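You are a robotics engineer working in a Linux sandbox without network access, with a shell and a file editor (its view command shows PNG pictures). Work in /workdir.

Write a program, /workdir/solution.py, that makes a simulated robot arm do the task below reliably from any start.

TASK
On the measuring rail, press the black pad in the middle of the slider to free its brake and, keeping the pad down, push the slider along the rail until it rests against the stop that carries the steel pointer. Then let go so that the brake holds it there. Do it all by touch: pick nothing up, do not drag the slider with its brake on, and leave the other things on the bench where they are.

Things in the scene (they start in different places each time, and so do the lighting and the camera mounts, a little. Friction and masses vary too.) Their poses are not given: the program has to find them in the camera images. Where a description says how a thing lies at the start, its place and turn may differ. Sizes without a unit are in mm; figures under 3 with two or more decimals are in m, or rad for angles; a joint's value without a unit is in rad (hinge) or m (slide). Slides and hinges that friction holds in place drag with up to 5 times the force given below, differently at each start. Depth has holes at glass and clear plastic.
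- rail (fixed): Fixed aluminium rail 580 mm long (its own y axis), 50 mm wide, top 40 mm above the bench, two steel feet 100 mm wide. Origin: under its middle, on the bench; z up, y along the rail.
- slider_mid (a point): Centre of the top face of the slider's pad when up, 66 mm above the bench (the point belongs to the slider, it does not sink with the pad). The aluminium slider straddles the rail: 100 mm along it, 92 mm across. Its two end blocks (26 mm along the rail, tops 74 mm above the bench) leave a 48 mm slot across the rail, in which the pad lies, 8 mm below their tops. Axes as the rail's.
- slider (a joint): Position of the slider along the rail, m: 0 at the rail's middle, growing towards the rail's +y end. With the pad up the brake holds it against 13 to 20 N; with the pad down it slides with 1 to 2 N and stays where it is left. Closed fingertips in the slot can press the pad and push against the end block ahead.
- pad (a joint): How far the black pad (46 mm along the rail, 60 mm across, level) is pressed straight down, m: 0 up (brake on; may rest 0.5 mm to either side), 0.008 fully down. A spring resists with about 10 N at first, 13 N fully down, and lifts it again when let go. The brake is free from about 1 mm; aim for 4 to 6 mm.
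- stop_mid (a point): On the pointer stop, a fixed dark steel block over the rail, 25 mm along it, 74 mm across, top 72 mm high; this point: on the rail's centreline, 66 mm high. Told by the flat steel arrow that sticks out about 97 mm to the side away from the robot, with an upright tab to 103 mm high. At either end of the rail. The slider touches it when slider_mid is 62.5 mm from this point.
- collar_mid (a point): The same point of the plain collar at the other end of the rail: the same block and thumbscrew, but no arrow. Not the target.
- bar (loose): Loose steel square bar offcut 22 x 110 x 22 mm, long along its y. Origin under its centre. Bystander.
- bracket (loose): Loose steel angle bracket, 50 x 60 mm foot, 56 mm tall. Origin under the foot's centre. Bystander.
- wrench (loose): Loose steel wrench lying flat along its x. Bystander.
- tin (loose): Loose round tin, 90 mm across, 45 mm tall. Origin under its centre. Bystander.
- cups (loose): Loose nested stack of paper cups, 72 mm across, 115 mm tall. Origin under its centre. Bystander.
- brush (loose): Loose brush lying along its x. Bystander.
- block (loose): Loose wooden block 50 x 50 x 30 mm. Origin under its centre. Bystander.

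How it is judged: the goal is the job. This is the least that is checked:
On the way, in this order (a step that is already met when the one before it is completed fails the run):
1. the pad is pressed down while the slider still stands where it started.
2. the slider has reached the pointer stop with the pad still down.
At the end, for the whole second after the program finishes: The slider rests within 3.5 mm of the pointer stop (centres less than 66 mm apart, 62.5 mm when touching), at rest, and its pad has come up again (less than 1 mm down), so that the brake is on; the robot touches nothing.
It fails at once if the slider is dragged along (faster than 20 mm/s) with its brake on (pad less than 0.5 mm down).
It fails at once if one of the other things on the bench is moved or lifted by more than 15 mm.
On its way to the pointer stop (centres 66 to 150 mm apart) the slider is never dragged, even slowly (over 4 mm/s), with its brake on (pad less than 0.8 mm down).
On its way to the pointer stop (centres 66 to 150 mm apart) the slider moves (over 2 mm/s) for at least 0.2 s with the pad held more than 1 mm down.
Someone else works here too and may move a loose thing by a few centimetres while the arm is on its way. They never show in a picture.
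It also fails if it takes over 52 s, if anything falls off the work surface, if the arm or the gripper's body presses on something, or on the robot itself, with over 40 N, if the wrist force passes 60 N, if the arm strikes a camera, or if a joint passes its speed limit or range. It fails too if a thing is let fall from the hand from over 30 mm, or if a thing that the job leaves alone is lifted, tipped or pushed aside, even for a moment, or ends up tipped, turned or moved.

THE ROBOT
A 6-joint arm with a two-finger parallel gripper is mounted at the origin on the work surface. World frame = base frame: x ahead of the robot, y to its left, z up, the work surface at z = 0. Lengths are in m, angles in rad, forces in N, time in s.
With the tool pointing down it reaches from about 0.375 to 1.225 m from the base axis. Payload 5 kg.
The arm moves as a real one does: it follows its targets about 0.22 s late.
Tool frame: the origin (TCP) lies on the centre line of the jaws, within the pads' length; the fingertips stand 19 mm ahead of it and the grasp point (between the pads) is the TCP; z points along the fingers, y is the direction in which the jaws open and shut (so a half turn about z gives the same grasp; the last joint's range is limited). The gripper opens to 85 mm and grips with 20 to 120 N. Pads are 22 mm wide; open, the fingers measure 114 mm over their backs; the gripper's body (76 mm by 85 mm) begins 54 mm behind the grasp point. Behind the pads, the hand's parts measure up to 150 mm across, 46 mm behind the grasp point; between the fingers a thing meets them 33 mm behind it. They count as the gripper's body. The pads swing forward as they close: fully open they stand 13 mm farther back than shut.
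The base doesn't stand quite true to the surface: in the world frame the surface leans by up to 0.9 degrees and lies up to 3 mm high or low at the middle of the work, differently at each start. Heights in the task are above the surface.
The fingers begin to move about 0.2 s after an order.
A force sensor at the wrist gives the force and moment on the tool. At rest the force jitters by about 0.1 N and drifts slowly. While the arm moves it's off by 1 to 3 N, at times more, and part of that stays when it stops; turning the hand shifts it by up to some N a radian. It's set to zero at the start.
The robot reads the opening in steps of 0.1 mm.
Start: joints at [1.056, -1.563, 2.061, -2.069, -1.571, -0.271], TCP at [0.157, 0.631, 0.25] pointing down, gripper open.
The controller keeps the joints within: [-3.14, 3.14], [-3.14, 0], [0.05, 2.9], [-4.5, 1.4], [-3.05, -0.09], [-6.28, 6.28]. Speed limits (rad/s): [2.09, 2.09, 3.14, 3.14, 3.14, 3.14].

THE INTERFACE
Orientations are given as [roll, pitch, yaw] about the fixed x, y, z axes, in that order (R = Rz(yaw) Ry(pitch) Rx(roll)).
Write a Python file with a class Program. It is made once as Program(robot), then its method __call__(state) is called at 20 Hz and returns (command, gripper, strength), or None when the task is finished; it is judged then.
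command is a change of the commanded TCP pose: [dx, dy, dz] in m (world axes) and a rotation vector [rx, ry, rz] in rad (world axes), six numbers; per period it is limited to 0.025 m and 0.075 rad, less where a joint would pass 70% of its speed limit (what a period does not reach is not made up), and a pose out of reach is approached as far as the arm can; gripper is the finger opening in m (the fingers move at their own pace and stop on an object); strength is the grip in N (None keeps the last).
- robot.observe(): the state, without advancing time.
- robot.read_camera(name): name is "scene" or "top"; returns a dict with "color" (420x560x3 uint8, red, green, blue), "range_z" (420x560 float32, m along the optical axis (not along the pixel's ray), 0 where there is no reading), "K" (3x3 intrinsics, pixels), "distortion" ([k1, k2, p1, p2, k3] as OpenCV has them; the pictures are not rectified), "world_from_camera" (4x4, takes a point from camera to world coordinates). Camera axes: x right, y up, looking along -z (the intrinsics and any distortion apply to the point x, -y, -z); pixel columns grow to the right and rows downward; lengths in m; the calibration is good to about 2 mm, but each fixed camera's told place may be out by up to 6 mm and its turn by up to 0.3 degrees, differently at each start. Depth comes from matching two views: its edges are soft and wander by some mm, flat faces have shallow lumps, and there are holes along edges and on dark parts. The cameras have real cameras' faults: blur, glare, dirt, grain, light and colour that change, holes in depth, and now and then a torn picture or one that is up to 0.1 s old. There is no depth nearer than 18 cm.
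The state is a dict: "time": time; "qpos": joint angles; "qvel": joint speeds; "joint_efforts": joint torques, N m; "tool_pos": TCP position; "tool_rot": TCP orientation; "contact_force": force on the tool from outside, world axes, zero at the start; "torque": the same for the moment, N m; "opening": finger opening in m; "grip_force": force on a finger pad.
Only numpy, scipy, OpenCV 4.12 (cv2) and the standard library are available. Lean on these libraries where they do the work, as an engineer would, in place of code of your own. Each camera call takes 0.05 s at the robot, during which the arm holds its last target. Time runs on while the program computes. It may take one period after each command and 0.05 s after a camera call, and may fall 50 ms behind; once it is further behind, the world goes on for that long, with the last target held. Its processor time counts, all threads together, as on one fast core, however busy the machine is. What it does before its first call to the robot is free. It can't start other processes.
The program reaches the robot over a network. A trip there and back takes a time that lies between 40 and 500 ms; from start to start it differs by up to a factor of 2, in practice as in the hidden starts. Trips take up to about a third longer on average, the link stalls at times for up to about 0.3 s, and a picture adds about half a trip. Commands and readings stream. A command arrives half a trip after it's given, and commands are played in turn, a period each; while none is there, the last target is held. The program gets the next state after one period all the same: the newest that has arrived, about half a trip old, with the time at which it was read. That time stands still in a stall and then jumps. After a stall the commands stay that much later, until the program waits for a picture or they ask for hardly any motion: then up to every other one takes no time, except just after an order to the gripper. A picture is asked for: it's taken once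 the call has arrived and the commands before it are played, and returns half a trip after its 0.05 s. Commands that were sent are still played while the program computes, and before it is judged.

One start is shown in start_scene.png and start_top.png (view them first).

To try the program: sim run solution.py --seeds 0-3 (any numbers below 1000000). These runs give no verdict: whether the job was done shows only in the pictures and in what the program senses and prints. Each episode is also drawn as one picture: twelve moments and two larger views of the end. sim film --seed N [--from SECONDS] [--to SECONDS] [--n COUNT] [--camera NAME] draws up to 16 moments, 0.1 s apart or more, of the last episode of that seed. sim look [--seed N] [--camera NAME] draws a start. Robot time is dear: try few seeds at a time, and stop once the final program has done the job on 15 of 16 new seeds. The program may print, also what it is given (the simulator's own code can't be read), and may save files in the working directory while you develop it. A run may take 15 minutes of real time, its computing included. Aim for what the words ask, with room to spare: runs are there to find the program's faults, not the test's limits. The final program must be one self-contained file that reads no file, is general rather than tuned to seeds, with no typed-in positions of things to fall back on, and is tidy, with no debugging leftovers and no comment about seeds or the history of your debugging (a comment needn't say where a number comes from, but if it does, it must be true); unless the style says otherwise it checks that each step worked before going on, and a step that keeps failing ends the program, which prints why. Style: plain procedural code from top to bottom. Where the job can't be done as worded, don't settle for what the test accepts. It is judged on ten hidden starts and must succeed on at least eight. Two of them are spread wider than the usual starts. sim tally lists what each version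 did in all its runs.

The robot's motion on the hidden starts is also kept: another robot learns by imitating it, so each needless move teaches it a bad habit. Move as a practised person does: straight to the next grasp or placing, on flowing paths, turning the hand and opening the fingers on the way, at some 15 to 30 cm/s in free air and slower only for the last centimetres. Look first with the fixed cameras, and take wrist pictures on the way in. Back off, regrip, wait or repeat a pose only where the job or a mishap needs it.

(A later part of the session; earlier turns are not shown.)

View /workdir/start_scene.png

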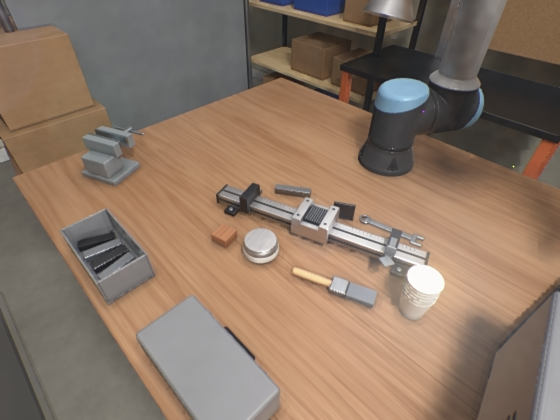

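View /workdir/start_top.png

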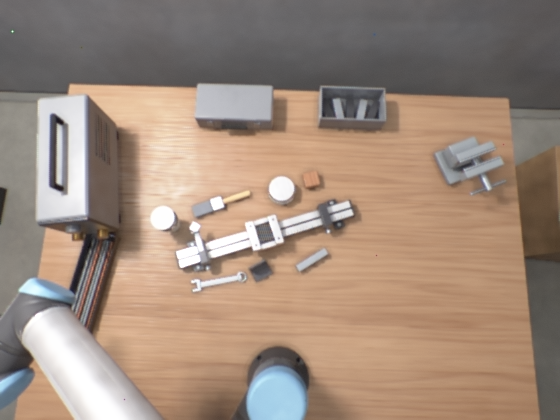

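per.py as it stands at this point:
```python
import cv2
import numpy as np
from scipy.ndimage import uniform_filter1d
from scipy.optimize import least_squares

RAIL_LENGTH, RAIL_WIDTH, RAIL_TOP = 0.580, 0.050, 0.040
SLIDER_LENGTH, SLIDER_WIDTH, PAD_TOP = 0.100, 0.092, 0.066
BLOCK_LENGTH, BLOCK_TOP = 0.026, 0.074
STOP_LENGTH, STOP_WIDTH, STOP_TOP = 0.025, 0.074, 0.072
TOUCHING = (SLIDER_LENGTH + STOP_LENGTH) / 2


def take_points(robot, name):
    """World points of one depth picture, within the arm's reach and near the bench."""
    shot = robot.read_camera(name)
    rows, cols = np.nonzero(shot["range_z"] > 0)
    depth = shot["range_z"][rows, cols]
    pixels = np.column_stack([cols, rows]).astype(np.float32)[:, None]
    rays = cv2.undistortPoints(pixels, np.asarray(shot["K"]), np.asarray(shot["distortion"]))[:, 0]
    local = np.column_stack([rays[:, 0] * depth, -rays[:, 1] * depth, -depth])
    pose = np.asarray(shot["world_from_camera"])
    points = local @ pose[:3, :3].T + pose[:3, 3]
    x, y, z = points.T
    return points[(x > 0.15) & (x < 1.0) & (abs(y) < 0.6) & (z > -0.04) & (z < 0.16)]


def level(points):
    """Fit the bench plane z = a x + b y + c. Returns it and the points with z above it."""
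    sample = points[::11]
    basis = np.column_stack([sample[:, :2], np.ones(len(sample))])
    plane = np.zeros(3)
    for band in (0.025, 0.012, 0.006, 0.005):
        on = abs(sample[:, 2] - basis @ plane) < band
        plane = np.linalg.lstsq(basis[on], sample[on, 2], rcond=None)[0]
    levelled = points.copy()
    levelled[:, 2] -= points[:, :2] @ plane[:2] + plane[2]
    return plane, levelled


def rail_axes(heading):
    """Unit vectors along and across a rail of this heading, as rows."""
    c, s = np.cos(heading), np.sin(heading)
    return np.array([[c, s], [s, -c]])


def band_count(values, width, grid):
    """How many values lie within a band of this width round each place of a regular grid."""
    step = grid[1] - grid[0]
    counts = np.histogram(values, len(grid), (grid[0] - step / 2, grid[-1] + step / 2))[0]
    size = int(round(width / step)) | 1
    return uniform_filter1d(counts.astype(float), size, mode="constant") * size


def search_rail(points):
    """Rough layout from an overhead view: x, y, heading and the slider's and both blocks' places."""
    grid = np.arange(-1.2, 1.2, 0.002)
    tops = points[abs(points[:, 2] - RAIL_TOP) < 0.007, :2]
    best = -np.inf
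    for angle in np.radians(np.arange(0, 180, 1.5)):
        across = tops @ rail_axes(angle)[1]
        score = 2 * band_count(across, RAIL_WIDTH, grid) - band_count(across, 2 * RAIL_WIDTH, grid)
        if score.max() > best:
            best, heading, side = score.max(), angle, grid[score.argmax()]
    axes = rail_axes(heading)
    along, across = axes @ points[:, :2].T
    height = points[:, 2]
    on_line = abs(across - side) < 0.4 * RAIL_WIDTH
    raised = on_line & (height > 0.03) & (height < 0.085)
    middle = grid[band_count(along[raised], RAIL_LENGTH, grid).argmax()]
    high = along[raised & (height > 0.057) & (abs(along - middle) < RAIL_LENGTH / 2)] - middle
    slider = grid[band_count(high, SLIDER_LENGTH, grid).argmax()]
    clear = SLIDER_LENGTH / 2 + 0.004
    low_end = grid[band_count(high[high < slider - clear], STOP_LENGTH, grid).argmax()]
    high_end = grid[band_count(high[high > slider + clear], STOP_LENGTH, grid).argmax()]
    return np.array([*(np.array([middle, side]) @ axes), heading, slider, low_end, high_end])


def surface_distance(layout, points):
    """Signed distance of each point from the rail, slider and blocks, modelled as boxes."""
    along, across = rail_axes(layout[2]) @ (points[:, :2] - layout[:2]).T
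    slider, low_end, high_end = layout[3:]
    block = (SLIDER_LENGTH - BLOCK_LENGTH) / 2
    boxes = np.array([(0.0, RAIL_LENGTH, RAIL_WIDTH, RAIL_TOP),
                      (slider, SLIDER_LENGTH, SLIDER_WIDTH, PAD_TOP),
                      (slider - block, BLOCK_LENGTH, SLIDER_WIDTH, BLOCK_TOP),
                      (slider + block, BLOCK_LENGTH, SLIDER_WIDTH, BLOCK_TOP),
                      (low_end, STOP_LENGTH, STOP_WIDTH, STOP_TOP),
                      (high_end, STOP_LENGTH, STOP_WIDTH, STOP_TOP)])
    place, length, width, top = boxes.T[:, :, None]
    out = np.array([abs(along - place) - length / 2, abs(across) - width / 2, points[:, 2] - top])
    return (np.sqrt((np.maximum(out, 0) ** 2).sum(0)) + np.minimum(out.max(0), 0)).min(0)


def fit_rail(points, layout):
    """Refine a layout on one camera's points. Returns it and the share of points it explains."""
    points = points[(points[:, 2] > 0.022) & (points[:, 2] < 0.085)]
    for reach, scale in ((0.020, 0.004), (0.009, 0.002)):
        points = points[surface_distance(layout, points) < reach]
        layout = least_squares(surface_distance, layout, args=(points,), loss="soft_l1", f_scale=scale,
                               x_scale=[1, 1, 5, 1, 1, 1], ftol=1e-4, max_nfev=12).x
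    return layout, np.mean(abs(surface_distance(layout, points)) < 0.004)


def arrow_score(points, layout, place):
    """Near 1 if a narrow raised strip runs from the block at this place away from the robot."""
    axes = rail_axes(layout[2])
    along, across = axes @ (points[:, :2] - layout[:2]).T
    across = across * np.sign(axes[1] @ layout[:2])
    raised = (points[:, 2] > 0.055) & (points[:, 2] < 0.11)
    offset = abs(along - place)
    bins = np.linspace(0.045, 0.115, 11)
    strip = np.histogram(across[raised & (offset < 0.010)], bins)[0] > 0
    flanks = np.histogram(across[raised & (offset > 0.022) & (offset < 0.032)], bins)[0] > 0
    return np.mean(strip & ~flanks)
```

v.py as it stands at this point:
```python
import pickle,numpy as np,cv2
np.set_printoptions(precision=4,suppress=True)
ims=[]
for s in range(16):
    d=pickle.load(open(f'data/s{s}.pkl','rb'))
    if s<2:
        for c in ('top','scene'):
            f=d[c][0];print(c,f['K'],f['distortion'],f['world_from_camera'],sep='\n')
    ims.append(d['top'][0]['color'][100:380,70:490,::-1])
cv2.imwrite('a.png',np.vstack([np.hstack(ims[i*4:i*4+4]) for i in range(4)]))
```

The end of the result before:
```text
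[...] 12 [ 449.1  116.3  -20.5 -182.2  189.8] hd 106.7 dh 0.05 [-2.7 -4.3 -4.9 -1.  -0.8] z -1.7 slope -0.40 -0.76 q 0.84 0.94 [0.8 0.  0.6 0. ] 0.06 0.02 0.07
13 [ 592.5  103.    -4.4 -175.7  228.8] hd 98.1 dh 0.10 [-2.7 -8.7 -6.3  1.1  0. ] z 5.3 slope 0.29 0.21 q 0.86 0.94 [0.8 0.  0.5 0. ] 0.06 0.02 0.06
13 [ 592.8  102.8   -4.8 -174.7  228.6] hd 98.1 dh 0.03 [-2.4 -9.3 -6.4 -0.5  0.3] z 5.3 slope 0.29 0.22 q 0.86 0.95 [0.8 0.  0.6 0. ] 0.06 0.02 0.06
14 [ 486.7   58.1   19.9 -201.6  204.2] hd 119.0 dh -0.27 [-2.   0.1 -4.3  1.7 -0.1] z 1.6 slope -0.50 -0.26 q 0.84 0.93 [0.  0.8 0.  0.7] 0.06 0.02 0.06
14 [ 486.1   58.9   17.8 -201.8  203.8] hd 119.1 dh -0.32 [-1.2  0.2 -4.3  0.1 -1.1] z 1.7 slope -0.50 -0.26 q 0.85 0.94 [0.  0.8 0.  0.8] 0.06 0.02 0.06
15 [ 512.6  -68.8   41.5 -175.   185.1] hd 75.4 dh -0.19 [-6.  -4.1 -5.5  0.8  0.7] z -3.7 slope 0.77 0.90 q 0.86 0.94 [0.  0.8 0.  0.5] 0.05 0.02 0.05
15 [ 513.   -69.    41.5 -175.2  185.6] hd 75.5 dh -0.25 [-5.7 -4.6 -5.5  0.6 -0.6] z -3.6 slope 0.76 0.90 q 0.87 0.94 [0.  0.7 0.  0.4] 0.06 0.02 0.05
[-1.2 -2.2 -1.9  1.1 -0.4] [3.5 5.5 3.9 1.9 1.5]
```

```bash
cd /workdir; cat > mot.py <<'E'


class Failure(Exception):
    """A step did not work and the job cannot go on."""


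def survey(robot):
    """Find the pad's centre, the direction to the pointer stop and the distance to push."""
    for _ in range(3):
        planes, clouds = zip(*(level(take_points(robot, name)) for name in CAMERAS))
        rough = search_rail(clouds[0])
        layouts, shares = zip(*(fit_rail(cloud, rough) for cloud in clouds))
        layout, plane = np.mean(layouts, axis=0), np.mean(planes, axis=0)
        scores = [np.mean([arrow_score(c, l, l[end]) for c, l in zip(clouds, layouts)]) for end in (4, 5)]
        break
    along = rail_axes(layout[2])[0]
    centre = layout[:2] + layout[3] * along
    to_stop = layout[4 + int(np.argmax(scores))] - layout[3]
    along = along * np.sign(to_stop)
    pad = np.append(centre, plane @ np.append(centre, 1) + PAD_TOP)
    return pad, np.append(along, plane[:2] @ along), abs(to_stop) - TOUCHING


def step_to(arm, point, turn=(0, 0, 0)):
    """Command one period's move of the fingertips to this point, and take in the next state."""
    move = point - arm.target
    arm.target = np.array(point)
    state = yield np.concatenate([move, turn]), 0.0, GRIP
    arm.state = state
    arm.tip = state["tool_pos"] - TIP_AHEAD * UP
    arm.force = np.asarray(state["contact_force"])


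def paced(length, top_speed, end_speed, accel):
    """Distances along a path, one per period, from rest up to top speed and down to the end speed."""
    done, speed = 0.0, 0.0
    while done < length:
        speed = min(speed + accel * PERIOD, top_speed, np.sqrt(end_speed ** 2 + 1.6 * accel * max(length - done - speed * PERIOD, 0)))
        done = min(done + speed * PERIOD, length)
        yield done


def approach(arm, goal, direction):
    start = arm.target
    u = np.linspace(0, 1, 300)[:, None]
    above = np.append(goal[:2], goal[2] + 0.11)
    lead = np.append((start[:2] + goal[:2]) / 2, max(start[2], above[2]))
    path = (1 - u) ** 3 * start + 3 * u * (1 - u) ** 2 * lead + 3 * u * u * (1 - u) * above + u ** 3 * goal
    arc = np.append(0, np.cumsum(np.linalg.norm(np.diff(path, axis=0), axis=1)))
    now = Rotation.from_euler("xyz", arm.state["tool_rot"])
    yaw = arm.state["tool_rot"][2]
    yaw += (np.arctan2(direction[1], direction[0]) - yaw + np.pi / 2) % np.pi - np.pi / 2
    turn = (Rotation.from_euler("xyz", [np.pi, 0, yaw]) * now.inv()).as_rotvec()
    turned = 0.0
    for done in paced(arc[-1], 0.28, 0.02, 0.5):
        share = min(done / (0.9 * arc[-1]), 1)
        share = share * share * (3 - 2 * share)
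        yield from step_to(arm, np.array([np.interp(done, arc, axis) for axis in path.T]), turn * (share - turned))
        turned = share


def job(robot, state):
    arm = SimpleNamespace(state=state, tip=state["tool_pos"] - TIP_AHEAD * UP, force=np.zeros(3))
    arm.target = arm.tip.copy()
    pad, direction, travel = survey(robot)
    robot.info = (pad, direction, travel)
    yield from approach(arm, pad + 0.016 * UP, direction)
    print('hover', arm.state['time'])
    while arm.force[2] < 6:
        z = min(arm.target[2], max(arm.target[2] - 0.02 * PERIOD, arm.tip[2] - 0.006))
        yield from step_to(arm, np.append(arm.target[:2], z))
    z = arm.tip[2] - 0.005
    for i in range(16):
        yield from step_to(arm, np.append(arm.target[:2], z))
    start = arm.target
    for done in paced(travel - 0.004, 0.12, 0.015, 0.3):
        yield from step_to(arm, start + done * direction)
    while -arm.force @ direction < 22 and done < travel + 0.025:
        done = max(done, min(done + 0.015 * PERIOD, (arm.tip - start) @ direction + 0.003))
        yield from step_to(arm, start + done * direction)
    for i in range(12):
        yield from step_to(arm, arm.target)
    start = arm.target
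    for done in paced(0.06, 0.15, 0.01, 0.4):
        yield from step_to(arm, start + done * UP)
    for i in range(12):
        yield from step_to(arm, arm.target)


class Program:
    def __init__(self, robot):
        self.robot = robot
        self.steps = None

    def __call__(self, state):
        try:
            if self.steps is None:
                self.steps = job(SimpleNamespace(read_camera=self.robot.read_camera), state)
                return next(self.steps)
            return self.steps.send(state)
        except StopIteration:
            return None
E
cat > wrap.py <<'E'

import pickle as _pk, time as _t
_P = Program
_survey = survey
_info = []
def survey(*a):
    r = _survey(*a); _info.append(r); return r
class _R:
    def __init__(s, r): s.r = r; s.shots = []
    def read_camera(s, n):
        f = s.r.read_camera(n); s.shots.append((n, f)); return f
    def observe(s): return s.r.observe()
class Program:
    def __init__(s, robot):
        s.r = _R(robot); s.p = _P(s.r); s.log = []
    def __call__(s, st):
        o = s.p(st); s.log.append((st, o))
        if o is None:
            n = len(s.r.shots)
            for c in ('scene', 'top'): s.r.read_camera(c)
            _pk.dump(dict(log=s.log, info=_info, shots=s.r.shots, n=n), open('data/run_%d.pkl' % (_t.time()*1000), 'wb'))
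        return o
E
cat > show.py <<'E'
import pickle,sys,glob,numpy as np
np.set_printoptions(precision=1,suppress=True,linewidth=200,floatmode='fixed')
d=pickle.load(open(sorted(glob.glob('data/run_*'))[int(sys.argv[1])],'rb'))
pad,di,tr=d['info'][0][:3];print(pad*1e3,di,tr*1e3)
A=np.array([di,np.cross([0,0,1],di),[0,0,1]]);c=d['log'][0][0]['tool_pos']-[0,0,.019]
def loc(p):
    q=A@(p-pad);q[2]-=q[0]*di[2];return q*1e3
for st,o in d['log']:
    if o is not None:c=c+o[0][:3]
    if loc(c)[2]<70: print('%.2f'%st['time'],loc(c),loc(st['tool_pos']-[0,0,.019]),'F',A@st['contact_force'],'%.1f'%(st['opening']*1e3))
E
(cat per.py; echo 'from types import SimpleNamespace
from scipy.spatial.transform import Rotation
CAMERAS=("top","scene");PERIOD=.05;GRIP=30.;TIP_AHEAD=.019;UP=np.array([0,0,1.])'; cat mot.py wrap.py) > dev.py; sim run dev.py --seeds 0; python show.py -1; ls pics
```

```text
seed 0: stopped at 10.37 s: the force at the wrist passed 60 N (10.37 s, 0.09 s of it while the program computed)
  peaks (forces smoothed over 0.04 s; joint_speed as a share of its limit): {'wrist_N': 60.21, 'joint_speed': 0.34}
  printed:
    hover 3.7
seed 0 drawn, picture: /workdir/pics/film_17_0.png
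1 run
film_17_0.png
Traceback (most recent call last):
  File "/workdir/show.py", line 3, in <module>
    d=pickle.load(open(sorted(glob.glob('data/run_*'))[int(sys.argv[1])],'rb'))
                       ~~~~~~~~~~~~~~~~~~~~~~~~~~~~~~~^^^^^^^^^^^^^^^^^^
IndexError: list index out of range
```

View /workdir/pics/film_17_0.png

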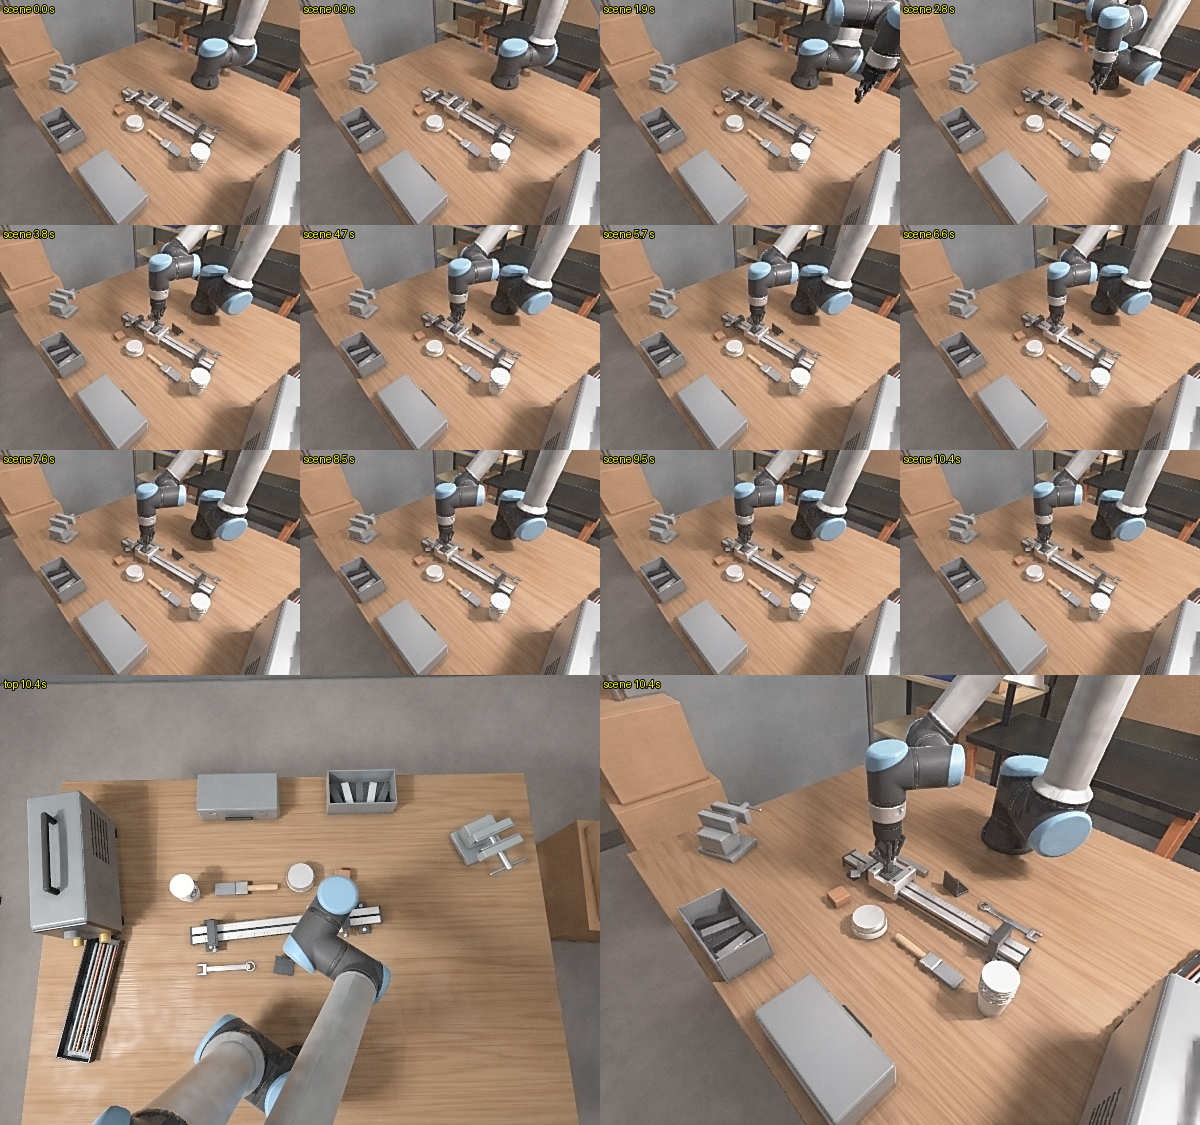

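```bash
cd /workdir; cat > wrap.py <<'E'

import pickle as _pk, time as _t
_P = Program
_survey = survey
_f = []
def _put(k, v): _pk.dump((k, v), _f[-1]); _f[-1].flush()
def survey(*a):
    r = _survey(*a); _put('info', r); return r
class _R:
    def __init__(s, r): s.r = r
    def read_camera(s, n):
        f = s.r.read_camera(n); _put('shots', (n, f)); return f
    def observe(s): return s.r.observe()
class Program:
    def __init__(s, robot):
        _f.append(open('data/run_%d.pkl' % (_t.time()*1000), 'wb'))
        s.r = _R(robot); s.p = _P(s.r)
    def __call__(s, st):
        o = s.p(st); _put('log', (st, o))
        return o
E
cat > ld.py <<'E'
import pickle,glob
def load(i):
    d={'log':[],'info':[],'shots':[]};f=open(sorted(glob.glob('data/run_*'))[i],'rb')
    while 1:
        try:k,v=pickle.load(f)
        except EOFError:return d
        d[k].append(v)
E
sed -i 's/^d=pickle.*/from ld import load;d=load(int(sys.argv[1]))/' show.py
sed -i 's/< 22 and/< 20 and/' mot.py
(cat per.py; echo 'from types import SimpleNamespace
from scipy.spatial.transform import Rotation
CAMERAS=("top","scene");PERIOD=.05;GRIP=30.;TIP_AHEAD=.019;UP=np.array([0,0,1.])'; cat mot.py wrap.py) > dev.py; sim run dev.py --seeds 0; python show.py -1
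```

```text
seed 0: stopped at 10.37 s: the force at the wrist passed 60 N (10.37 s, 0.09 s of it while the program computed)
  peaks (forces smoothed over 0.04 s; joint_speed as a share of its limit): {'wrist_N': 60.21, 'joint_speed': 0.34}
  printed:
    hover 3.7
seed 0 drawn, picture: /workdir/pics/film_18_0.png
1 run
[456.5 -12.8  71.0] [ 0.1 -1.0 -0.0] 72.69320232303436
3.06 [-29.4 -10.3  66.5] [-112.5  -38.5  104.3] F [-0.4 -1.9  2.0] 0.0
3.11 [-21.9  -7.6  60.2] [-99.9 -34.0 100.1] F [-1.9 -0.6  0.2] 0.0
3.16 [-15.8  -5.4  53.8] [-87.5 -29.6  95.6] F [-0.1 -2.9 -0.7] 0.0
3.21 [-10.8  -3.7  47.5] [-75.5 -25.3  90.7] F [ 1.0 -2.9  0.3] 0.0
3.26 [-7.0 -2.4 41.5] [-64.0 -21.2  85.4] F [ 0.0 -1.0  0.6] 0.0
3.31 [-4.3 -1.4 35.8] [-53.3 -17.5  79.8] F [ 1.7 -0.8 -0.0] 0.0
3.36 [-2.5 -0.8 30.8] [-43.5 -14.1  74.0] F [ 1.7 -2.1 -0.5] 0.0
3.41 [-1.3 -0.4 26.5] [-34.7 -11.1  68.0] F [ 0.8 -3.2  0.8] 0.0
3.46 [-0.7 -0.2 22.9] [-27.0  -8.6  61.8] F [ 0.2 -1.9  0.3] 0.0
3.50 [-0.4 -0.1 20.2] [-21.5  -6.7  56.7] F [-0.1 -1.1 -1.1] 0.0
3.57 [-0.2 -0.0 18.2] [-14.4  -4.4  48.7] F [ 1.9 -2.0 -0.3] 0.0
3.60 [-0.2 -0.0 17.0] [-11.5  -3.5  44.8] F [-0.1 -2.8 -1.5] 0.0
3.66 [-0.2  0.0 16.0] [-7.6 -2.2 38.4] F [ 0.5 -2.9 -1.0] 0.0
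3.70 [-0.2  0.0 16.0] [-5.6 -1.5 34.3] F [ 0.6 -2.2  0.1] 0.0
3.76 [-0.2  0.0 16.0] [-3.5 -1.0 29.2] F [ 0.2 -1.7  0.1] 0.0
3.81 [-0.2  0.0 16.0] [-2.3 -0.6 25.6] F [ 0.2 -1.9 -0.9] 0.0
3.86 [-0.2  0.0 16.0] [-1.6 -0.4 22.7] F [-0.1 -2.0 -0.4] 0.0
3.91 [-0.2  0.0 15.0] [-1.0 -0.3 20.4] F [-0.3 -1.6 -0.8] 0.0
3.96 [-0.2  0.0 14.0] [-0.7 -0.2 18.8] F [-0.6 -2.3 -0.4] 0.0
4.01 [-0.1  0.0 13.0] [-0.5 -0.1 17.8] F [-0.8 -2.1 -0.2] 0.0
4.07 [-0.1  0.0 12.0] [-0.4 -0.1 17.0] F [-0.3 -2.3  0.5] 0.0
4.10 [-0.1  0.0 11.0] [-0.3 -0.1 16.7] F [-0.2 -2.2  0.0] 0.0
4.16 [-0.1  0.0 10.2] [-0.3 -0.0 16.2] F [ 0.5 -2.3  0.1] 0.0
4.21 [-0.1  0.0  9.6] [-0.2  0.0 15.6] F [-0.2 -2.0  0.3] 0.0
4.27 [-0.1  0.0  8.7] [-0.2  0.0 14.7] F [-0.0 -2.1  0.3] 0.0
4.31 [-0.1  0.0  8.0] [-0.2  0.0 14.0] F [-0.4 -2.1 -0.3] 0.0
4.36 [-0.1  0.0  7.2] [-0.2  0.0 13.2] F [-0.4 -2.3 -0.4] 0.0
4.40 [-0.1  0.0  6.4] [-0.2 -0.0 12.4] F [-0.6 -2.7  0.1] 0.0
4.46 [-0.1  0.0  5.4] [-0.2 -0.0 11.4] F [-0.5 -2.0 -0.2] 0.0
4.51 [-0.1  0.0  4.6] [-0.1 -0.0 10.6] F [-0.2 -2.1 -0.2] 0.0
4.56 [-0.0  0.0  3.8] [-0.1  0.0  9.8] F [-0.8 -1.8 -0.2] 0.0
4.61 [-0.0  0.0  3.0] [-0.1  0.0  9.0] F [-0.4 -2.2  0.2] 0.0
4.66 [-0.0  0.0  2.2] [-0.1  0.0  8.2] F [ 0.0 -2.1  0.1] 0.0
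4.71 [-0.0  0.0  1.4] [-0.1  0.0  7.4] F [-0.0 -2.5  0.3] 0.0
4.76 [-0.0  0.0  0.6] [-0.1  0.0  6.6] F [-0.0 -2.4  0.1] 0.0
4.81 [ 0.0  0.0 -0.3] [-0.1 -0.0  5.7] F [ 0.1 -2.5 -0.1] 0.0
4.85 [ 0.0  0.0 -1.0] [-0.1 -0.0  5.0] F [ 0.2 -2.2 -0.2] 0.0
4.90 [ 0.0  0.0 -1.8] [-0.1  0.0  4.2] F [-0.1 -2.0  0.1] 0.0
4.96 [ 0.0  0.0 -2.7] [-0.0  0.0  3.3] F [-0.4 -2.1  0.2] 0.0
5.01 [ 0.0  0.0 -3.6] [-0.0  0.0  2.4] F [ 0.0 -1.9  0.0] 0.0
5.06 [ 0.0  0.0 -4.4] [-0.0  0.0  1.6] F [-0.0 -2.3 -0.4] 0.0
5.11 [ 0.1  0.0 -5.2] [-0.0  0.0  0.8] F [-0.2 -2.8 -0.1] 0.0
5.16 [ 0.1  0.0 -6.0] [-0.0 -0.0  0.0] F [ 0.1 -3.0 -0.6] 0.0
5.21 [ 0.1  0.0 -6.8] [-0.0 -0.0 -0.8] F [ 0.2 -2.2 -0.2] 0.0
5.26 [ 0.1  0.0 -7.6] [-0.0 -0.0 -1.6] F [ 0.1 -2.2  0.2] 0.0
5.31 [ 0.1  0.0 -8.5] [ 0.0  0.0 -2.5] F [ 0.1 -2.1 -0.4] 0.0
5.36 [ 0.1  0.0 -8.1] [ 0.1  0.2 -3.1] F [-2.5 -5.7 10.8] -0.0
5.41 [ 0.1  0.0 -8.1] [ 0.1  0.2 -3.9] F [-3.2 -6.6 10.1] -0.0
5.46 [ 0.1  0.0 -8.1] [ 0.1  0.2 -4.7] F [-2.5 -6.8 11.1] -0.0
5.51 [ 0.1  0.0 -8.1] [ 0.1  0.2 -5.5] F [-2.5 -6.8 11.5] -0.0
5.57 [ 0.1  0.0 -8.1] [ 0.1  0.2 -6.4] F [-2.6 -6.8 11.7] -0.0
5.61 [ 0.1  0.0 -8.1] [ 0.1  0.2 -6.9] F [-3.2 -6.4 11.7] -0.0
5.64 [ 0.1  0.0 -8.1] [ 0.1  0.2 -7.1] F [-3.1 -6.8 11.7] -0.0
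5.71 [ 0.1  0.0 -8.1] [ 0.1  0.2 -7.5] F [-2.8 -6.6 12.1] -0.0
5.76 [ 0.1  0.0 -8.1] [ 0.1  0.2 -7.6] F [-2.9 -6.7 11.9] -0.0
5.79 [ 0.1  0.0 -8.1] [ 0.1  0.2 -7.7] F [-2.8 -6.7 12.3] -0.0
5.86 [ 0.1  0.0 -8.1] [ 0.1  0.2 -7.7] F [-3.3 -6.8 12.0] -0.0
5.91 [ 0.1  0.0 -8.1] [ 0.1  0.2 -7.8] F [-3.3 -6.9 12.0] -0.0
5.96 [ 0.1  0.0 -8.1] [ 0.1  0.2 -7.8] F [-3.3 -6.9 11.8] -0.0
6.01 [ 0.1  0.0 -8.1] [ 0.1  0.2 -7.8] F [-3.3 -7.0 12.1] -0.0
6.06 [ 0.1  0.0 -8.1] [ 0.1  0.2 -7.8] F [-3.2 -6.8 12.1] -0.0
6.11 [ 0.1  0.0 -8.1] [ 0.2  0.2 -7.8] F [-3.1 -6.9 12.3] -0.0
6.15 [ 0.8  0.0 -8.1] [ 0.2  0.2 -7.8] F [-3.0 -6.7 11.9] -0.0
6.21 [ 2.3  0.0 -8.1] [ 0.1  0.2 -7.8] F [-3.2 -6.9 12.0] -0.0
6.26 [ 4.6  0.0 -8.1] [ 0.2  0.2 -7.8] F [-3.2 -6.8 12.0] -0.0
6.31 [ 7.6  0.0 -8.1] [ 0.2  0.2 -7.8] F [-3.2 -7.0 11.9] -0.0
6.36 [11.3  0.0 -8.1] [ 0.2  0.2 -7.8] F [-3.5 -6.8 11.9] -0.0
6.41 [15.8  0.0 -8.1] [ 0.3  0.2 -7.8] F [-4.5 -6.6 12.0] -0.0
6.46 [21.1  0.0 -8.1] [ 0.8  0.2 -7.9] F [-4.5 -6.6 11.8] -0.0
6.50 [27.1  0.0 -8.1] [ 1.6  0.2 -7.9] F [-4.8 -7.0 11.9] -0.0
6.56 [33.1  0.0 -8.1] [ 3.4  0.2 -7.9] F [-4.0 -7.6 11.8] -0.0
6.61 [39.1  0.0 -8.1] [ 5.6  0.2 -7.9] F [-5.0 -6.8 11.9] -0.0
6.65 [44.5 -0.0 -8.1] [ 7.9  0.2 -7.9] F [-4.8 -6.0 11.8] -0.0
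6.70 [49.3 -0.0 -8.1] [11.4  0.2 -7.9] F [-4.9 -5.3 12.8] -0.0
6.76 [53.6  0.0 -8.1] [16.3  0.2 -7.9] F [-4.8 -7.0 12.5] -0.0
6.81 [57.3 -0.0 -8.1] [21.2  0.2 -7.9] F [-4.0 -6.7 11.9] -0.0
6.86 [60.4  0.0 -8.1] [26.4  0.3 -7.9] F [-4.4 -6.7 13.1] -0.0
6.91 [63.0 -0.0 -8.1] [31.8  0.3 -7.9] F [-5.3 -8.0 12.9] -0.0
6.96 [65.1 -0.0 -8.1] [37.1  0.3 -7.9] F [-4.3 -7.8 12.5] -0.0
7.02 [66.7 -0.0 -8.1] [43.0  0.3 -7.9] F [-4.3 -7.4 12.5] -0.0
7.06 [67.8  0.0 -8.1] [46.9  0.3 -7.9] F [-4.1 -7.4 12.6] -0.0
7.11 [68.5  0.0 -8.1] [51.2  0.3 -7.9] F [-5.0 -7.2 12.6] -0.0
7.16 [68.8  0.0 -8.1] [55.0  0.3 -7.9] F [-5.4 -6.3 13.6] -0.0
7.21 [68.8  0.0 -8.1] [58.2  0.3 -7.9] F [-4.4 -7.0 12.4] -0.0
7.26 [68.8  0.0 -8.1] [61.0  0.2 -7.9] F [-4.6 -6.7 11.8] -0.0
7.31 [68.8  0.0 -8.1] [63.3  0.3 -7.8] F [-4.2 -6.1 12.1] -0.0
7.36 [68.8  0.0 -8.1] [65.0  0.2 -7.9] F [-3.9 -6.1 12.3] -0.0
7.42 [69.5  0.0 -8.1] [66.6  0.2 -7.8] F [-4.3 -6.7 12.1] -0.0
7.45 [70.2  0.0 -8.1] [67.2  0.2 -7.8] F [-4.5 -6.2 12.2] -0.0
7.51 [70.9 -0.0 -8.1] [67.9  0.3 -7.8] F [-4.4 -6.3 11.9] -0.0
7.56 [71.3  0.0 -8.1] [68.3  0.2 -7.8] F [-4.2 -5.8 12.0] -0.0
7.61 [71.5  0.0 -8.1] [68.5  0.2 -7.8] F [-4.5 -5.9 11.9] -0.0
7.66 [71.8 -0.0 -8.1] [68.8  0.3 -7.8] F [-4.6 -6.0 12.0] -0.0
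7.71 [72.2  0.0 -8.1] [69.2  0.2 -7.8] F [-4.7 -6.0 12.1] -0.0
7.76 [72.7  0.0 -8.1] [69.7  0.2 -7.8] F [-4.7 -6.0 12.2] -0.0
7.81 [73.2 -0.0 -8.1] [70.2  0.2 -7.8] F [-4.5 -5.7 11.8] -0.0
7.86 [73.6  0.0 -8.1] [70.6  0.2 -7.8] F [-4.3 -5.8 12.3] -0.0
7.90 [74.0 -0.0 -8.1] [71.0  0.2 -7.8] F [-4.7 -6.0 12.2] -0.0
7.96 [74.4 -0.0 -8.1] [71.4  0.2 -7.8] F [-4.5 -6.0 12.1] -0.0
8.01 [74.9 -0.0 -8.1] [71.8  0.2 -7.8] F [-4.2 -6.1 12.1] -0.0
8.06 [75.3 -0.0 -8.1] [72.3  0.2 -7.8] F [-4.5 -5.8 11.8] -0.0
8.10 [75.6 -0.0 -8.1] [72.6  0.2 -7.8] F [-4.7 -5.7 12.4] -0.0
8.16 [76.1 -0.0 -8.1] [73.1  0.2 -7.8] F [-4.3 -6.2 12.1] -0.0
8.21 [76.5  0.0 -8.1] [73.5  0.2 -7.8] F [-4.7 -6.3 12.4] -0.0
8.26 [77.0  0.0 -8.1] [74.0  0.2 -7.8] F [-4.2 -5.5 12.2] -0.0
8.31 [77.4 -0.0 -8.1] [74.4  0.2 -7.8] F [-5.5 -6.1 12.4] -0.0
8.35 [77.6 -0.0 -8.1] [74.6  0.2 -7.9] F [-8.8 -5.5 12.7] -0.0
8.41 [77.8 -0.0 -8.1] [74.8  0.1 -8.0] F [-12.7  -4.3  12.5] 0.0
8.46 [78.1 -0.0 -8.1] [75.1  0.1 -8.0] F [-11.4  -3.7  12.5] -0.0
8.51 [78.6 -0.0 -8.1] [75.6  0.2 -8.0] F [-10.9  -3.6  12.2] -0.0
8.55 [79.0  0.0 -8.1] [76.0  0.2 -8.0] F [-10.6  -3.3  12.0] -0.0
8.60 [79.4 -0.0 -8.1] [76.4  0.2 -8.0] F [-10.2  -3.1  12.2] -0.0
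8.66 [79.8  0.0 -8.1] [76.8  0.2 -7.9] F [-9.7 -3.1 11.8] -0.0
8.71 [80.1 -0.0 -8.1] [77.1  0.3 -7.9] F [-10.7  -3.0  12.6] -0.0
8.76 [80.5  0.0 -8.1] [77.5  0.3 -7.9] F [-10.9  -2.4  12.3] -0.0
8.81 [80.8 -0.0 -8.1] [77.8  0.3 -7.9] F [-10.2  -2.6  12.1] -0.0
8.85 [81.1  0.0 -8.1] [78.1  0.3 -7.9] F [-11.2  -2.9  12.0] -0.0
8.91 [81.6  0.0 -8.1] [78.6  0.3 -7.9] F [-9.9 -2.7 12.3] -0.0
8.94 [81.9 -0.0 -8.1] [78.9  0.3 -7.9] F [-9.8 -2.7 12.0] -0.0
9.01 [82.4  0.0 -8.1] [79.3  0.3 -7.9] F [-10.4  -2.4  12.4] -0.0
9.05 [82.7  0.0 -8.1] [79.7  0.3 -7.9] F [-10.2  -2.9  12.2] -0.0
9.09 [82.9 -0.0 -8.1] [79.9  0.3 -7.9] F [-10.9  -3.0  12.6] -0.0
9.16 [83.4 -0.0 -8.1] [80.4  0.3 -7.9] F [-10.7  -2.4  12.3] -0.0
9.21 [83.8 -0.0 -8.1] [80.8  0.3 -7.9] F [-9.9 -2.8 11.9] -0.0
9.26 [84.2 -0.0 -8.1] [81.2  0.3 -7.9] F [-10.0  -2.5  12.3] -0.0
9.31 [84.5 -0.0 -8.1] [81.5  0.3 -7.9] F [-9.6 -2.4 12.1] -0.0
9.36 [84.9  0.0 -8.1] [81.9  0.3 -7.9] F [-11.2  -2.1  12.1] -0.0
9.41 [85.3 -0.0 -8.1] [82.3  0.3 -7.9] F [-11.1  -2.4  12.7] -0.0
9.45 [85.6 -0.0 -8.1] [82.6  0.3 -7.9] F [-10.1  -2.2  12.3] -0.0
9.45 [85.6 -0.0 -8.1] [82.6  0.3 -7.9] F [-10.1  -2.2  12.3] -0.0
9.56 [86.4 -0.0 -8.1] [83.4  0.3 -7.9] F [-10.8  -2.1  12.3] -0.0
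9.61 [86.8  0.0 -8.1] [83.8  0.3 -7.9] F [-10.3  -1.9  12.6] -0.0
9.66 [87.2  0.0 -8.1] [84.2  0.3 -7.9] F [-10.0  -2.2  12.3] -0.0
9.71 [87.5  0.0 -8.1] [84.5  0.3 -7.9] F [-9.9 -2.3 11.9] -0.0
9.76 [87.8  0.0 -8.1] [84.8  0.3 -7.9] F [-10.2  -2.3  12.3] -0.0
9.81 [88.2 -0.0 -8.1] [85.1  0.3 -7.9] F [-9.7 -2.4 12.1] -0.0
9.86 [88.6  0.0 -8.1] [85.6  0.3 -7.9] F [-9.9 -2.7 12.1] -0.0
9.91 [89.0  0.0 -8.1] [86.0  0.3 -7.9] F [-10.2  -2.4  12.0] -0.0
9.96 [89.4  0.0 -8.1] [86.4  0.3 -7.9] F [-10.2  -2.4  12.1] -0.0
10.00 [89.7  0.0 -8.1] [86.7  0.3 -7.9] F [-11.1  -2.1  12.1] -0.0
10.06 [90.1 -0.0 -8.1] [87.1  0.3 -7.9] F [-10.6  -1.9  12.2] -0.0
10.11 [90.4 -0.0 -8.1] [87.3  0.3 -7.9] F [-17.7  -2.9  17.4] -0.0
10.16 [90.4 -0.0 -8.1] [87.4  0.3 -8.0] F [-24.7  -4.0  23.3] -0.0
10.21 [90.4 -0.0 -8.1] [87.6  0.3 -8.0] F [-30.8  -4.9  28.4] -0.0
10.26 [90.4 -0.0 -8.1] [87.6  0.3 -8.0] F [-36.9  -5.9  33.4] -0.0
10.31 [90.4 -0.0 -8.1] [87.7  0.3 -8.1] F [-42.4  -6.3  38.2] 0.0
```

```bash
cd /workdir; cat > solution.py <<'E'
"""Press the slider's brake pad with closed fingertips and push the slider to the pointer stop.

The fixed depth cameras locate the rail, the slider and the stop; the wrist force tells when the
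pad and the stop are reached. Lengths are in m, forces in N.
"""
from types import SimpleNamespace

import cv2
import numpy as np
from scipy.ndimage import uniform_filter1d
from scipy.optimize import least_squares
from scipy.spatial.transform import Rotation

# The measuring rail.
RAIL_LENGTH, RAIL_WIDTH, RAIL_TOP = 0.580, 0.050, 0.040
SLIDER_LENGTH, SLIDER_WIDTH, PAD_TOP = 0.100, 0.092, 0.066
BLOCK_LENGTH, BLOCK_TOP = 0.026, 0.074
STOP_LENGTH, STOP_WIDTH, STOP_TOP = 0.025, 0.074, 0.072
TOUCHING = (SLIDER_LENGTH + STOP_LENGTH) / 2
MAX_DRAG = 10.0

# A layout is [x, y, heading] of the rail, then the places along it of the slider and two stops.
SLIDER, ENDS = 3, (4, 5)

# The robot.
PERIOD = 0.05
TIP_AHEAD = 0.019
MIN_RADIUS = 0.39
GRIP = 30.0
UP = np.array([0.0, 0.0, 1.0])

# The job. Readings come late, so near a contact the target may lead the last reading only so far.
PRESS_DEPTH = 0.0053
PRESS_LEAD = 0.0062    # less than the pad's stroke
CREEP_LEAD = 0.0014    # keeps the force moderate on a rigid contact
HEIGHT_DOUBT = 0.007   # how much higher than seen the pad may lie
OVERTRAVEL = 0.005     # well within the 13 mm that the fingertips can slip in the slot
LIFT = 0.06
TRIES = 3


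class Failure(Exception):
    """A step did not work; the message says why."""


# ---------------------------------------------------------------- seeing

def take_points(robot, camera):
    """World points of one depth picture, near the bench in front of the robot."""
    shot = robot.read_camera(camera)
    rows, cols = np.nonzero(shot["range_z"] > 0)
    if len(rows) < 10000:
        raise Failure(f"the {camera} camera gives hardly any depth")
    depth = shot["range_z"][rows, cols]
    pixels = np.column_stack([cols, rows]).astype(np.float32)[:, None]
    rays = cv2.undistortPoints(pixels, np.asarray(shot["K"]), np.asarray(shot["distortion"]))[:, 0]
    local = np.column_stack([rays[:, 0] * depth, -rays[:, 1] * depth, -depth])
    pose = np.asarray(shot["world_from_camera"])
    points = local @ pose[:3, :3].T + pose[:3, 3]
    x, y, z = points.T
    return points[(x > 0.15) & (x < 1.0) & (abs(y) < 0.6) & (z > -0.04) & (z < 0.16)]


def level(points):
    """Fit the bench plane z = a x + b y + c. Returns it, and the points with heights above it."""
    sample = points[::11]
    basis = np.column_stack([sample[:, :2], np.ones(len(sample))])
    plane = np.zeros(3)
    for band in (0.025, 0.012, 0.006, 0.005):
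        on = abs(sample[:, 2] - basis @ plane) < band
        plane = np.linalg.lstsq(basis[on], sample[on, 2], rcond=None)[0]
    return plane, points - np.outer(points[:, :2] @ plane[:2] + plane[2], UP)


def rail_axes(heading):
    """Unit vectors along and across a rail of this heading, as rows."""
    c, s = np.cos(heading), np.sin(heading)
    return np.array([[c, s], [s, -c]])


def position(layout, part):
    """World x, y of the slider or of a stop."""
    return layout[:2] + layout[part] * rail_axes(layout[2])[0]


def band_count(values, width, grid):
    """How many values lie in a band of this width round each place of a regular grid."""
    step = grid[1] - grid[0]
    counts = np.histogram(values, len(grid), (grid[0] - step / 2, grid[-1] + step / 2))[0]
    size = int(round(width / step)) | 1
    return uniform_filter1d(counts.astype(float), size, mode="constant") * size


def search_rail(points):
    """Rough layout from an overhead view: the best strip at rail height and what stands on it."""
    grid = np.arange(-1.2, 1.2, 0.002)
    height = points[:, 2]
    tops = points[abs(height - RAIL_TOP) < 0.007, :2]
    best = -np.inf
    for angle in np.radians(np.arange(0, 180, 1.5)):
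        across = tops @ rail_axes(angle)[1]
        score = 2 * band_count(across, RAIL_WIDTH, grid) - band_count(across, 2 * RAIL_WIDTH, grid)
        if score.max() > best:
            best, heading, side = score.max(), angle, grid[score.argmax()]
    axes = rail_axes(heading)
    along, across = axes @ points[:, :2].T
    raised = (abs(across - side) < 0.4 * RAIL_WIDTH) & (height > 0.03) & (height < 0.085)
    middle = grid[band_count(along[raised], RAIL_LENGTH, grid).argmax()]
    high = along[raised & (height > 0.057) & (abs(along - middle) < RAIL_LENGTH / 2)] - middle
    slider = grid[band_count(high, SLIDER_LENGTH, grid).argmax()]
    clear = SLIDER_LENGTH / 2 + 0.004
    ends = [grid[band_count(high[beyond], STOP_LENGTH, grid).argmax()]
            for beyond in (high < slider - clear, high > slider + clear)]
    return np.array([*(np.array([middle, side]) @ axes), heading, slider, *ends])


def surface_distance(layout, points):
    """Signed distance of each point from the rail, slider and stops, modelled as boxes."""
    along, across = rail_axes(layout[2]) @ (points[:, :2] - layout[:2]).T
    slider, low_end, high_end = layout[SLIDER:]
    block = (SLIDER_LENGTH - BLOCK_LENGTH) / 2
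    boxes = np.array([(0.0, RAIL_LENGTH, RAIL_WIDTH, RAIL_TOP),
                      (slider, SLIDER_LENGTH, SLIDER_WIDTH, PAD_TOP),
                      (slider - block, BLOCK_LENGTH, SLIDER_WIDTH, BLOCK_TOP),
                      (slider + block, BLOCK_LENGTH, SLIDER_WIDTH, BLOCK_TOP),
                      (low_end, STOP_LENGTH, STOP_WIDTH, STOP_TOP),
                      (high_end, STOP_LENGTH, STOP_WIDTH, STOP_TOP)])
    place, length, width, top = boxes.T[:, :, None]
    out = np.array([abs(along - place) - length / 2, abs(across) - width / 2, points[:, 2] - top])
    return (np.linalg.norm(np.maximum(out, 0), axis=0) + np.minimum(out.max(0), 0)).min(0)


def look(robot, camera, layout=None):
    """Take a picture and fit the layout to it, starting from the given one or from a search."""
    plane, points = level(take_points(robot, camera))
    if layout is None:
        layout = search_rail(points)
    near = points[(points[:, 2] > 0.022) & (points[:, 2] < 0.085)]
    for reach, scale in ((0.020, 0.004), (0.009, 0.002)):
        near = near[surface_distance(layout, near) < reach]
        if len(near) < 1200:
            raise Failure(f"the {camera} camera does not show the rail")
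        layout = least_squares(surface_distance, layout, args=(near,), loss="soft_l1", f_scale=scale,
                               x_scale=[1, 1, 5, 1, 1, 1], ftol=1e-4, max_nfev=12).x
    if np.mean(abs(surface_distance(layout, near)) < 0.004) < 0.7 or abs(layout[SLIDER:]).max() > RAIL_LENGTH / 2:
        raise Failure(f"what the {camera} camera shows does not fit the rail's shape")
    return SimpleNamespace(plane=plane, points=points, layout=layout)


def arrow_score(view, end):
    """From 0 to 1: how clearly a narrow raised strip runs from this stop away from the robot."""
    axes = rail_axes(view.layout[2])
    along, across = axes @ (view.points[:, :2] - position(view.layout, end)).T
    across = across * np.sign(axes[1] @ view.layout[:2])
    raised = (view.points[:, 2] > 0.055) & (view.points[:, 2] < 0.11)
    bins = np.linspace(0.045, 0.115, 11)
    strip = np.histogram(across[raised & (abs(along) < 0.010)], bins)[0] > 0
    flanks = np.histogram(across[raised & (abs(along) > 0.022) & (abs(along) < 0.032)], bins)[0] > 0
    return np.mean(strip & ~flanks)


def survey(robot):
    """Find the pad, the direction to the pointer stop and the way to go, averaging both cameras."""
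    top = look(robot, "top")
    scene = look(robot, "scene", top.layout)
    apart = [position(top.layout, part) - position(scene.layout, part) for part in (SLIDER, *ENDS)]
    if np.linalg.norm(apart[0]) > 0.025:
        raise Failure("the cameras disagree on where the slider is")
    scores = [(arrow_score(top, end) + arrow_score(scene, end)) / 2 for end in ENDS]
    if abs(scores[0] - scores[1]) < 0.2:
        raise Failure("cannot tell which stop carries the pointer")
    stop = ENDS[np.argmax(scores)]
    layout, plane = (top.layout + scene.layout) / 2, (top.plane + scene.plane) / 2
    to_stop = layout[stop] - layout[SLIDER]
    if np.linalg.norm(apart[stop - SLIDER] - apart[0]) > 0.009:  # the side view can be blocked
        to_stop = top.layout[stop] - top.layout[SLIDER]
    along = rail_axes(layout[2])[0] * np.sign(to_stop)
    centre = position(layout, SLIDER)
    return SimpleNamespace(pad=np.append(centre, plane[:2] @ centre + plane[2] + PAD_TOP),
                           direction=np.append(along, plane[:2] @ along),
                           travel=abs(to_stop) - TOUCHING, scene_layout=scene.layout, stop=stop)


def measure_gap(robot, rail, expected):
    """The gap left between slider and pointer stop, seen from the side under the lifted hand."""
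    layout = rail.scene_layout.copy()
    sense = np.sign(layout[rail.stop] - layout[SLIDER])
    layout[SLIDER] = layout[rail.stop] - sense * (TOUCHING + expected)
    layout = look(robot, "scene", layout).layout
    return sense * (layout[rail.stop] - layout[SLIDER]) - TOUCHING


def with_new_pictures(measure, *args):
    """Repeat a camera measurement that fails, a few times at most."""
    for _ in range(TRIES):
        try:
            return measure(*args)
        except Failure as failure:
            print(f"Looking again: {failure}.")
    return measure(*args)


# ---------------------------------------------------------------- moving
# The motions are generators: they yield one command a period and are sent the next state.

def take_state(arm, state):
    """Note the fingertips' position and the wrist force."""
    arm.state = state
    arm.tip = np.asarray(state["tool_pos"]) - TIP_AHEAD * UP
    arm.forces.append(np.asarray(state["contact_force"]))


def felt(arm, periods=3):
    """The median force on the hand over the last periods, less the sensor's offset."""
    return np.median(arm.forces[-periods:], axis=0) - arm.offset


def step_to(arm, point, turn=(0.0, 0.0, 0.0)):
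    """One period: move the closed fingertips' target to this point."""
    command = np.concatenate([point - arm.target, turn])
    arm.target = point
    take_state(arm, (yield command, 0.0, GRIP))


def paced(length, top_speed, accel, end_speed, tail=0.0):
    """Distances along a path, one a period: from rest to top speed, then down to a slow tail."""
    done = speed = 0.0
    while done < length:
        room = max(length - tail - done - speed * PERIOD, 0.0)
        speed = min(speed + accel * PERIOD, top_speed, np.sqrt(end_speed ** 2 + 1.6 * accel * room))
        done = min(done + speed * PERIOD, length)
        yield done


def approach(arm, rail):
    """Arc over the clutter and down into the slot, turning the jaws across the rail on the way."""
    start, goal = arm.target, rail.pad + (HEIGHT_DOUBT - PRESS_LEAD) * UP
    halfway = np.append((start[:2] + goal[:2]) / 2, start[2])
    above = goal + 0.75 * (start[2] - goal[2]) * UP
    u = np.linspace(0, 1, 300)[:, None]
    path = (1 - u) ** 3 * start + 3 * u * (1 - u) ** 2 * halfway + 3 * u ** 2 * (1 - u) * above + u ** 3 * goal
    radius = np.linalg.norm(path[:, :2], axis=1, keepdims=True)
    path[:, :2] *= np.maximum(1, min(MIN_RADIUS, radius[0, 0], radius[-1, 0]) / radius)
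    arc = np.append(0, np.cumsum(np.linalg.norm(np.diff(path, axis=0), axis=1)))

    yaw = arm.state["tool_rot"][2]
    yaw += (np.arctan2(rail.direction[1], rail.direction[0]) - yaw + np.pi / 2) % np.pi - np.pi / 2
    now = Rotation.from_euler("xyz", arm.state["tool_rot"])
    turn = (Rotation.from_euler("xyz", [np.pi, 0, yaw]) * now.inv()).as_rotvec()

    turned = 0.0
    for done in paced(arc[-1], 0.28, 0.5, 0.018, tail=0.003):
        share = (1 - np.cos(np.pi * min(done / (0.9 * arc[-1]), 1))) / 2
        point = np.array([np.interp(done, arc, axis) for axis in path.T])
        yield from step_to(arm, point, turn * (share - turned))
        turned = share
        if np.linalg.norm(felt(arm)) > 20:
            raise Failure("the hand met something on its way")
        if arc[-1] - done < 0.05 and arm.state["opening"] > 0.005:
            raise Failure("the fingers did not close")


def press_pad(arm, rail):
    """Feel for the pad and push it part of the way down."""
    arm.offset = np.median(arm.forces[-8:], axis=0)
    free = arm.tip[2]
    while arm.tip[2] > rail.pad[2] + 0.015 or felt(arm, 1)[2] < 6:
        free = arm.tip[2]
        if free < rail.pad[2] - 0.012 or arm.state["time"] > arm.deadline:
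            raise Failure("the pad was not felt where it was seen")
        drop = np.clip(arm.target[2] - (free - PRESS_LEAD), 0, 0.02 * PERIOD)
        yield from step_to(arm, arm.target - drop * UP)
    touch = (free + arm.tip[2]) / 2
    pressed = np.append(arm.target[:2], touch - PRESS_DEPTH)
    while arm.tip[2] > touch - 0.002:
        if felt(arm, 1)[2] > 22 or arm.state["time"] > arm.deadline:
            raise Failure("what the fingertips touched does not give like the pad")
        yield from step_to(arm, pressed)
    yield from step_to(arm, pressed)


def check_pad_held(arm):
    """The pad's spring must be felt all the time."""
    if felt(arm)[2] < 4:
        raise Failure("the fingertips lost the pad")


def push_slider(arm, rail):
    """Carry the slider along, pad down, until the stop is felt.

    A light slider follows by friction, and at the stop the fingertips slip gently on the pad.
    A stiff one is pushed by its end block and meets the stop rigidly, a slot's play later.
    """
    start = arm.target
    drags = []
    done = 0.0
    plan = paced(rail.travel + OVERTRAVEL, 0.15, 0.35, 0.02, tail=0.004)
    while True:
        reached = (arm.tip - start) @ rail.direction
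        creep = np.clip(reached + CREEP_LEAD, done, done + 0.005 * PERIOD)
        done = next(plan, creep)
        yield from step_to(arm, start + done * rail.direction)
        arm.pushed = (arm.tip - start) @ rail.direction
        check_pad_held(arm)
        push = -felt(arm) @ rail.direction
        if arm.pushed < rail.travel - 0.006:
            if push > 2 * MAX_DRAG:
                raise Failure("the slider is stuck short of the stop")
            if arm.pushed > 0.022:
                drags.append(push)
        else:
            drag = np.median(drags) if drags else MAX_DRAG
            if push > drag + np.clip(drag, 3, 6):
                return
        if arm.pushed > rail.travel + 0.028 or arm.state["time"] > arm.deadline:
            raise Failure("the stop was not felt where it was seen")


def let_go(arm, rail):
    """Lift straight off, still leaning a little towards the stop until the brake has closed."""
    start = arm.target
    for done in paced(LIFT, 0.2, 0.5, 0.02):
        if -felt(arm, 1) @ rail.direction > 16:
            start = start - max((start - arm.tip)[:2] @ rail.direction[:2] - 0.0005, 0) * rail.direction
        yield from step_to(arm, start + done * UP)
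    deadline = arm.state["time"] + 2
    while arm.tip[2] < start[2] + LIFT / 2 or np.linalg.norm(felt(arm)) > 8:
        if arm.state["time"] > deadline:
            raise Failure("the hand did not come free")
        yield from step_to(arm, arm.target)


# ---------------------------------------------------------------- the job

def job(robot, state):
    """Look, press, push, let go and check; go again from where the slider is if it fell short."""
    arm = SimpleNamespace(forces=[], offset=np.zeros(3))
    take_state(arm, state)
    arm.target = arm.tip
    rail = with_new_pictures(survey, robot)
    for _ in range(TRIES):
        yield from approach(arm, rail)
        arm.pushed, arm.deadline, trouble = 0.0, arm.state["time"] + 14, None
        try:
            yield from press_pad(arm, rail)
            yield from push_slider(arm, rail)
        except Failure as failure:
            trouble = failure
        yield from let_go(arm, rail)
        gap = with_new_pictures(measure_gap, robot, rail, max(rail.travel - arm.pushed, 0))
        if trouble is None and gap < 0.005:
            print(f"Done: felt the stop and let go; the camera puts the gap at {gap * 1000:.1f} mm.")
            return
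        print(f"Not done: {trouble or 'the slider is seen short of the stop'}.")
        rail.pad = rail.pad + (rail.travel - gap) * rail.direction
        rail.travel = gap
    raise Failure(f"the slider was not brought to the stop in {TRIES} tries")


class Program:
    def __init__(self, robot):
        self.robot = robot
        self.steps = None

    def __call__(self, state):
        try:
            if self.steps is None:
                self.steps = job(self.robot, state)
                return next(self.steps)
            return self.steps.send(state)
        except Failure as failure:
            print(f"Giving up: {failure}.")
        except StopIteration:
            pass
        return None
E
sed -i 's/^pad,di,tr=.*;print/r=d["info"][0];pad,di,tr=r.pad,r.direction,r.travel;print/' show.py
cat > t2.py <<'E'
from solution import *
import pickle
class R:
    def __init__(s,d,i): s.d=d;s.i=i
    def read_camera(s,n): return s.d[n][s.i]
for s in range(16):
  d=pickle.load(open(f'data/s{s}.pkl','rb'))
  print(s,[(lambda r:(np.round(r.pad*1e3).tolist(),round(r.travel*1e3)))(survey(R(d,i))) for i in range(3)])
E
python t2.py; cat solution.py wrap.py > dev.py; sim run dev.py --seeds 0-3; python show.py -4
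```

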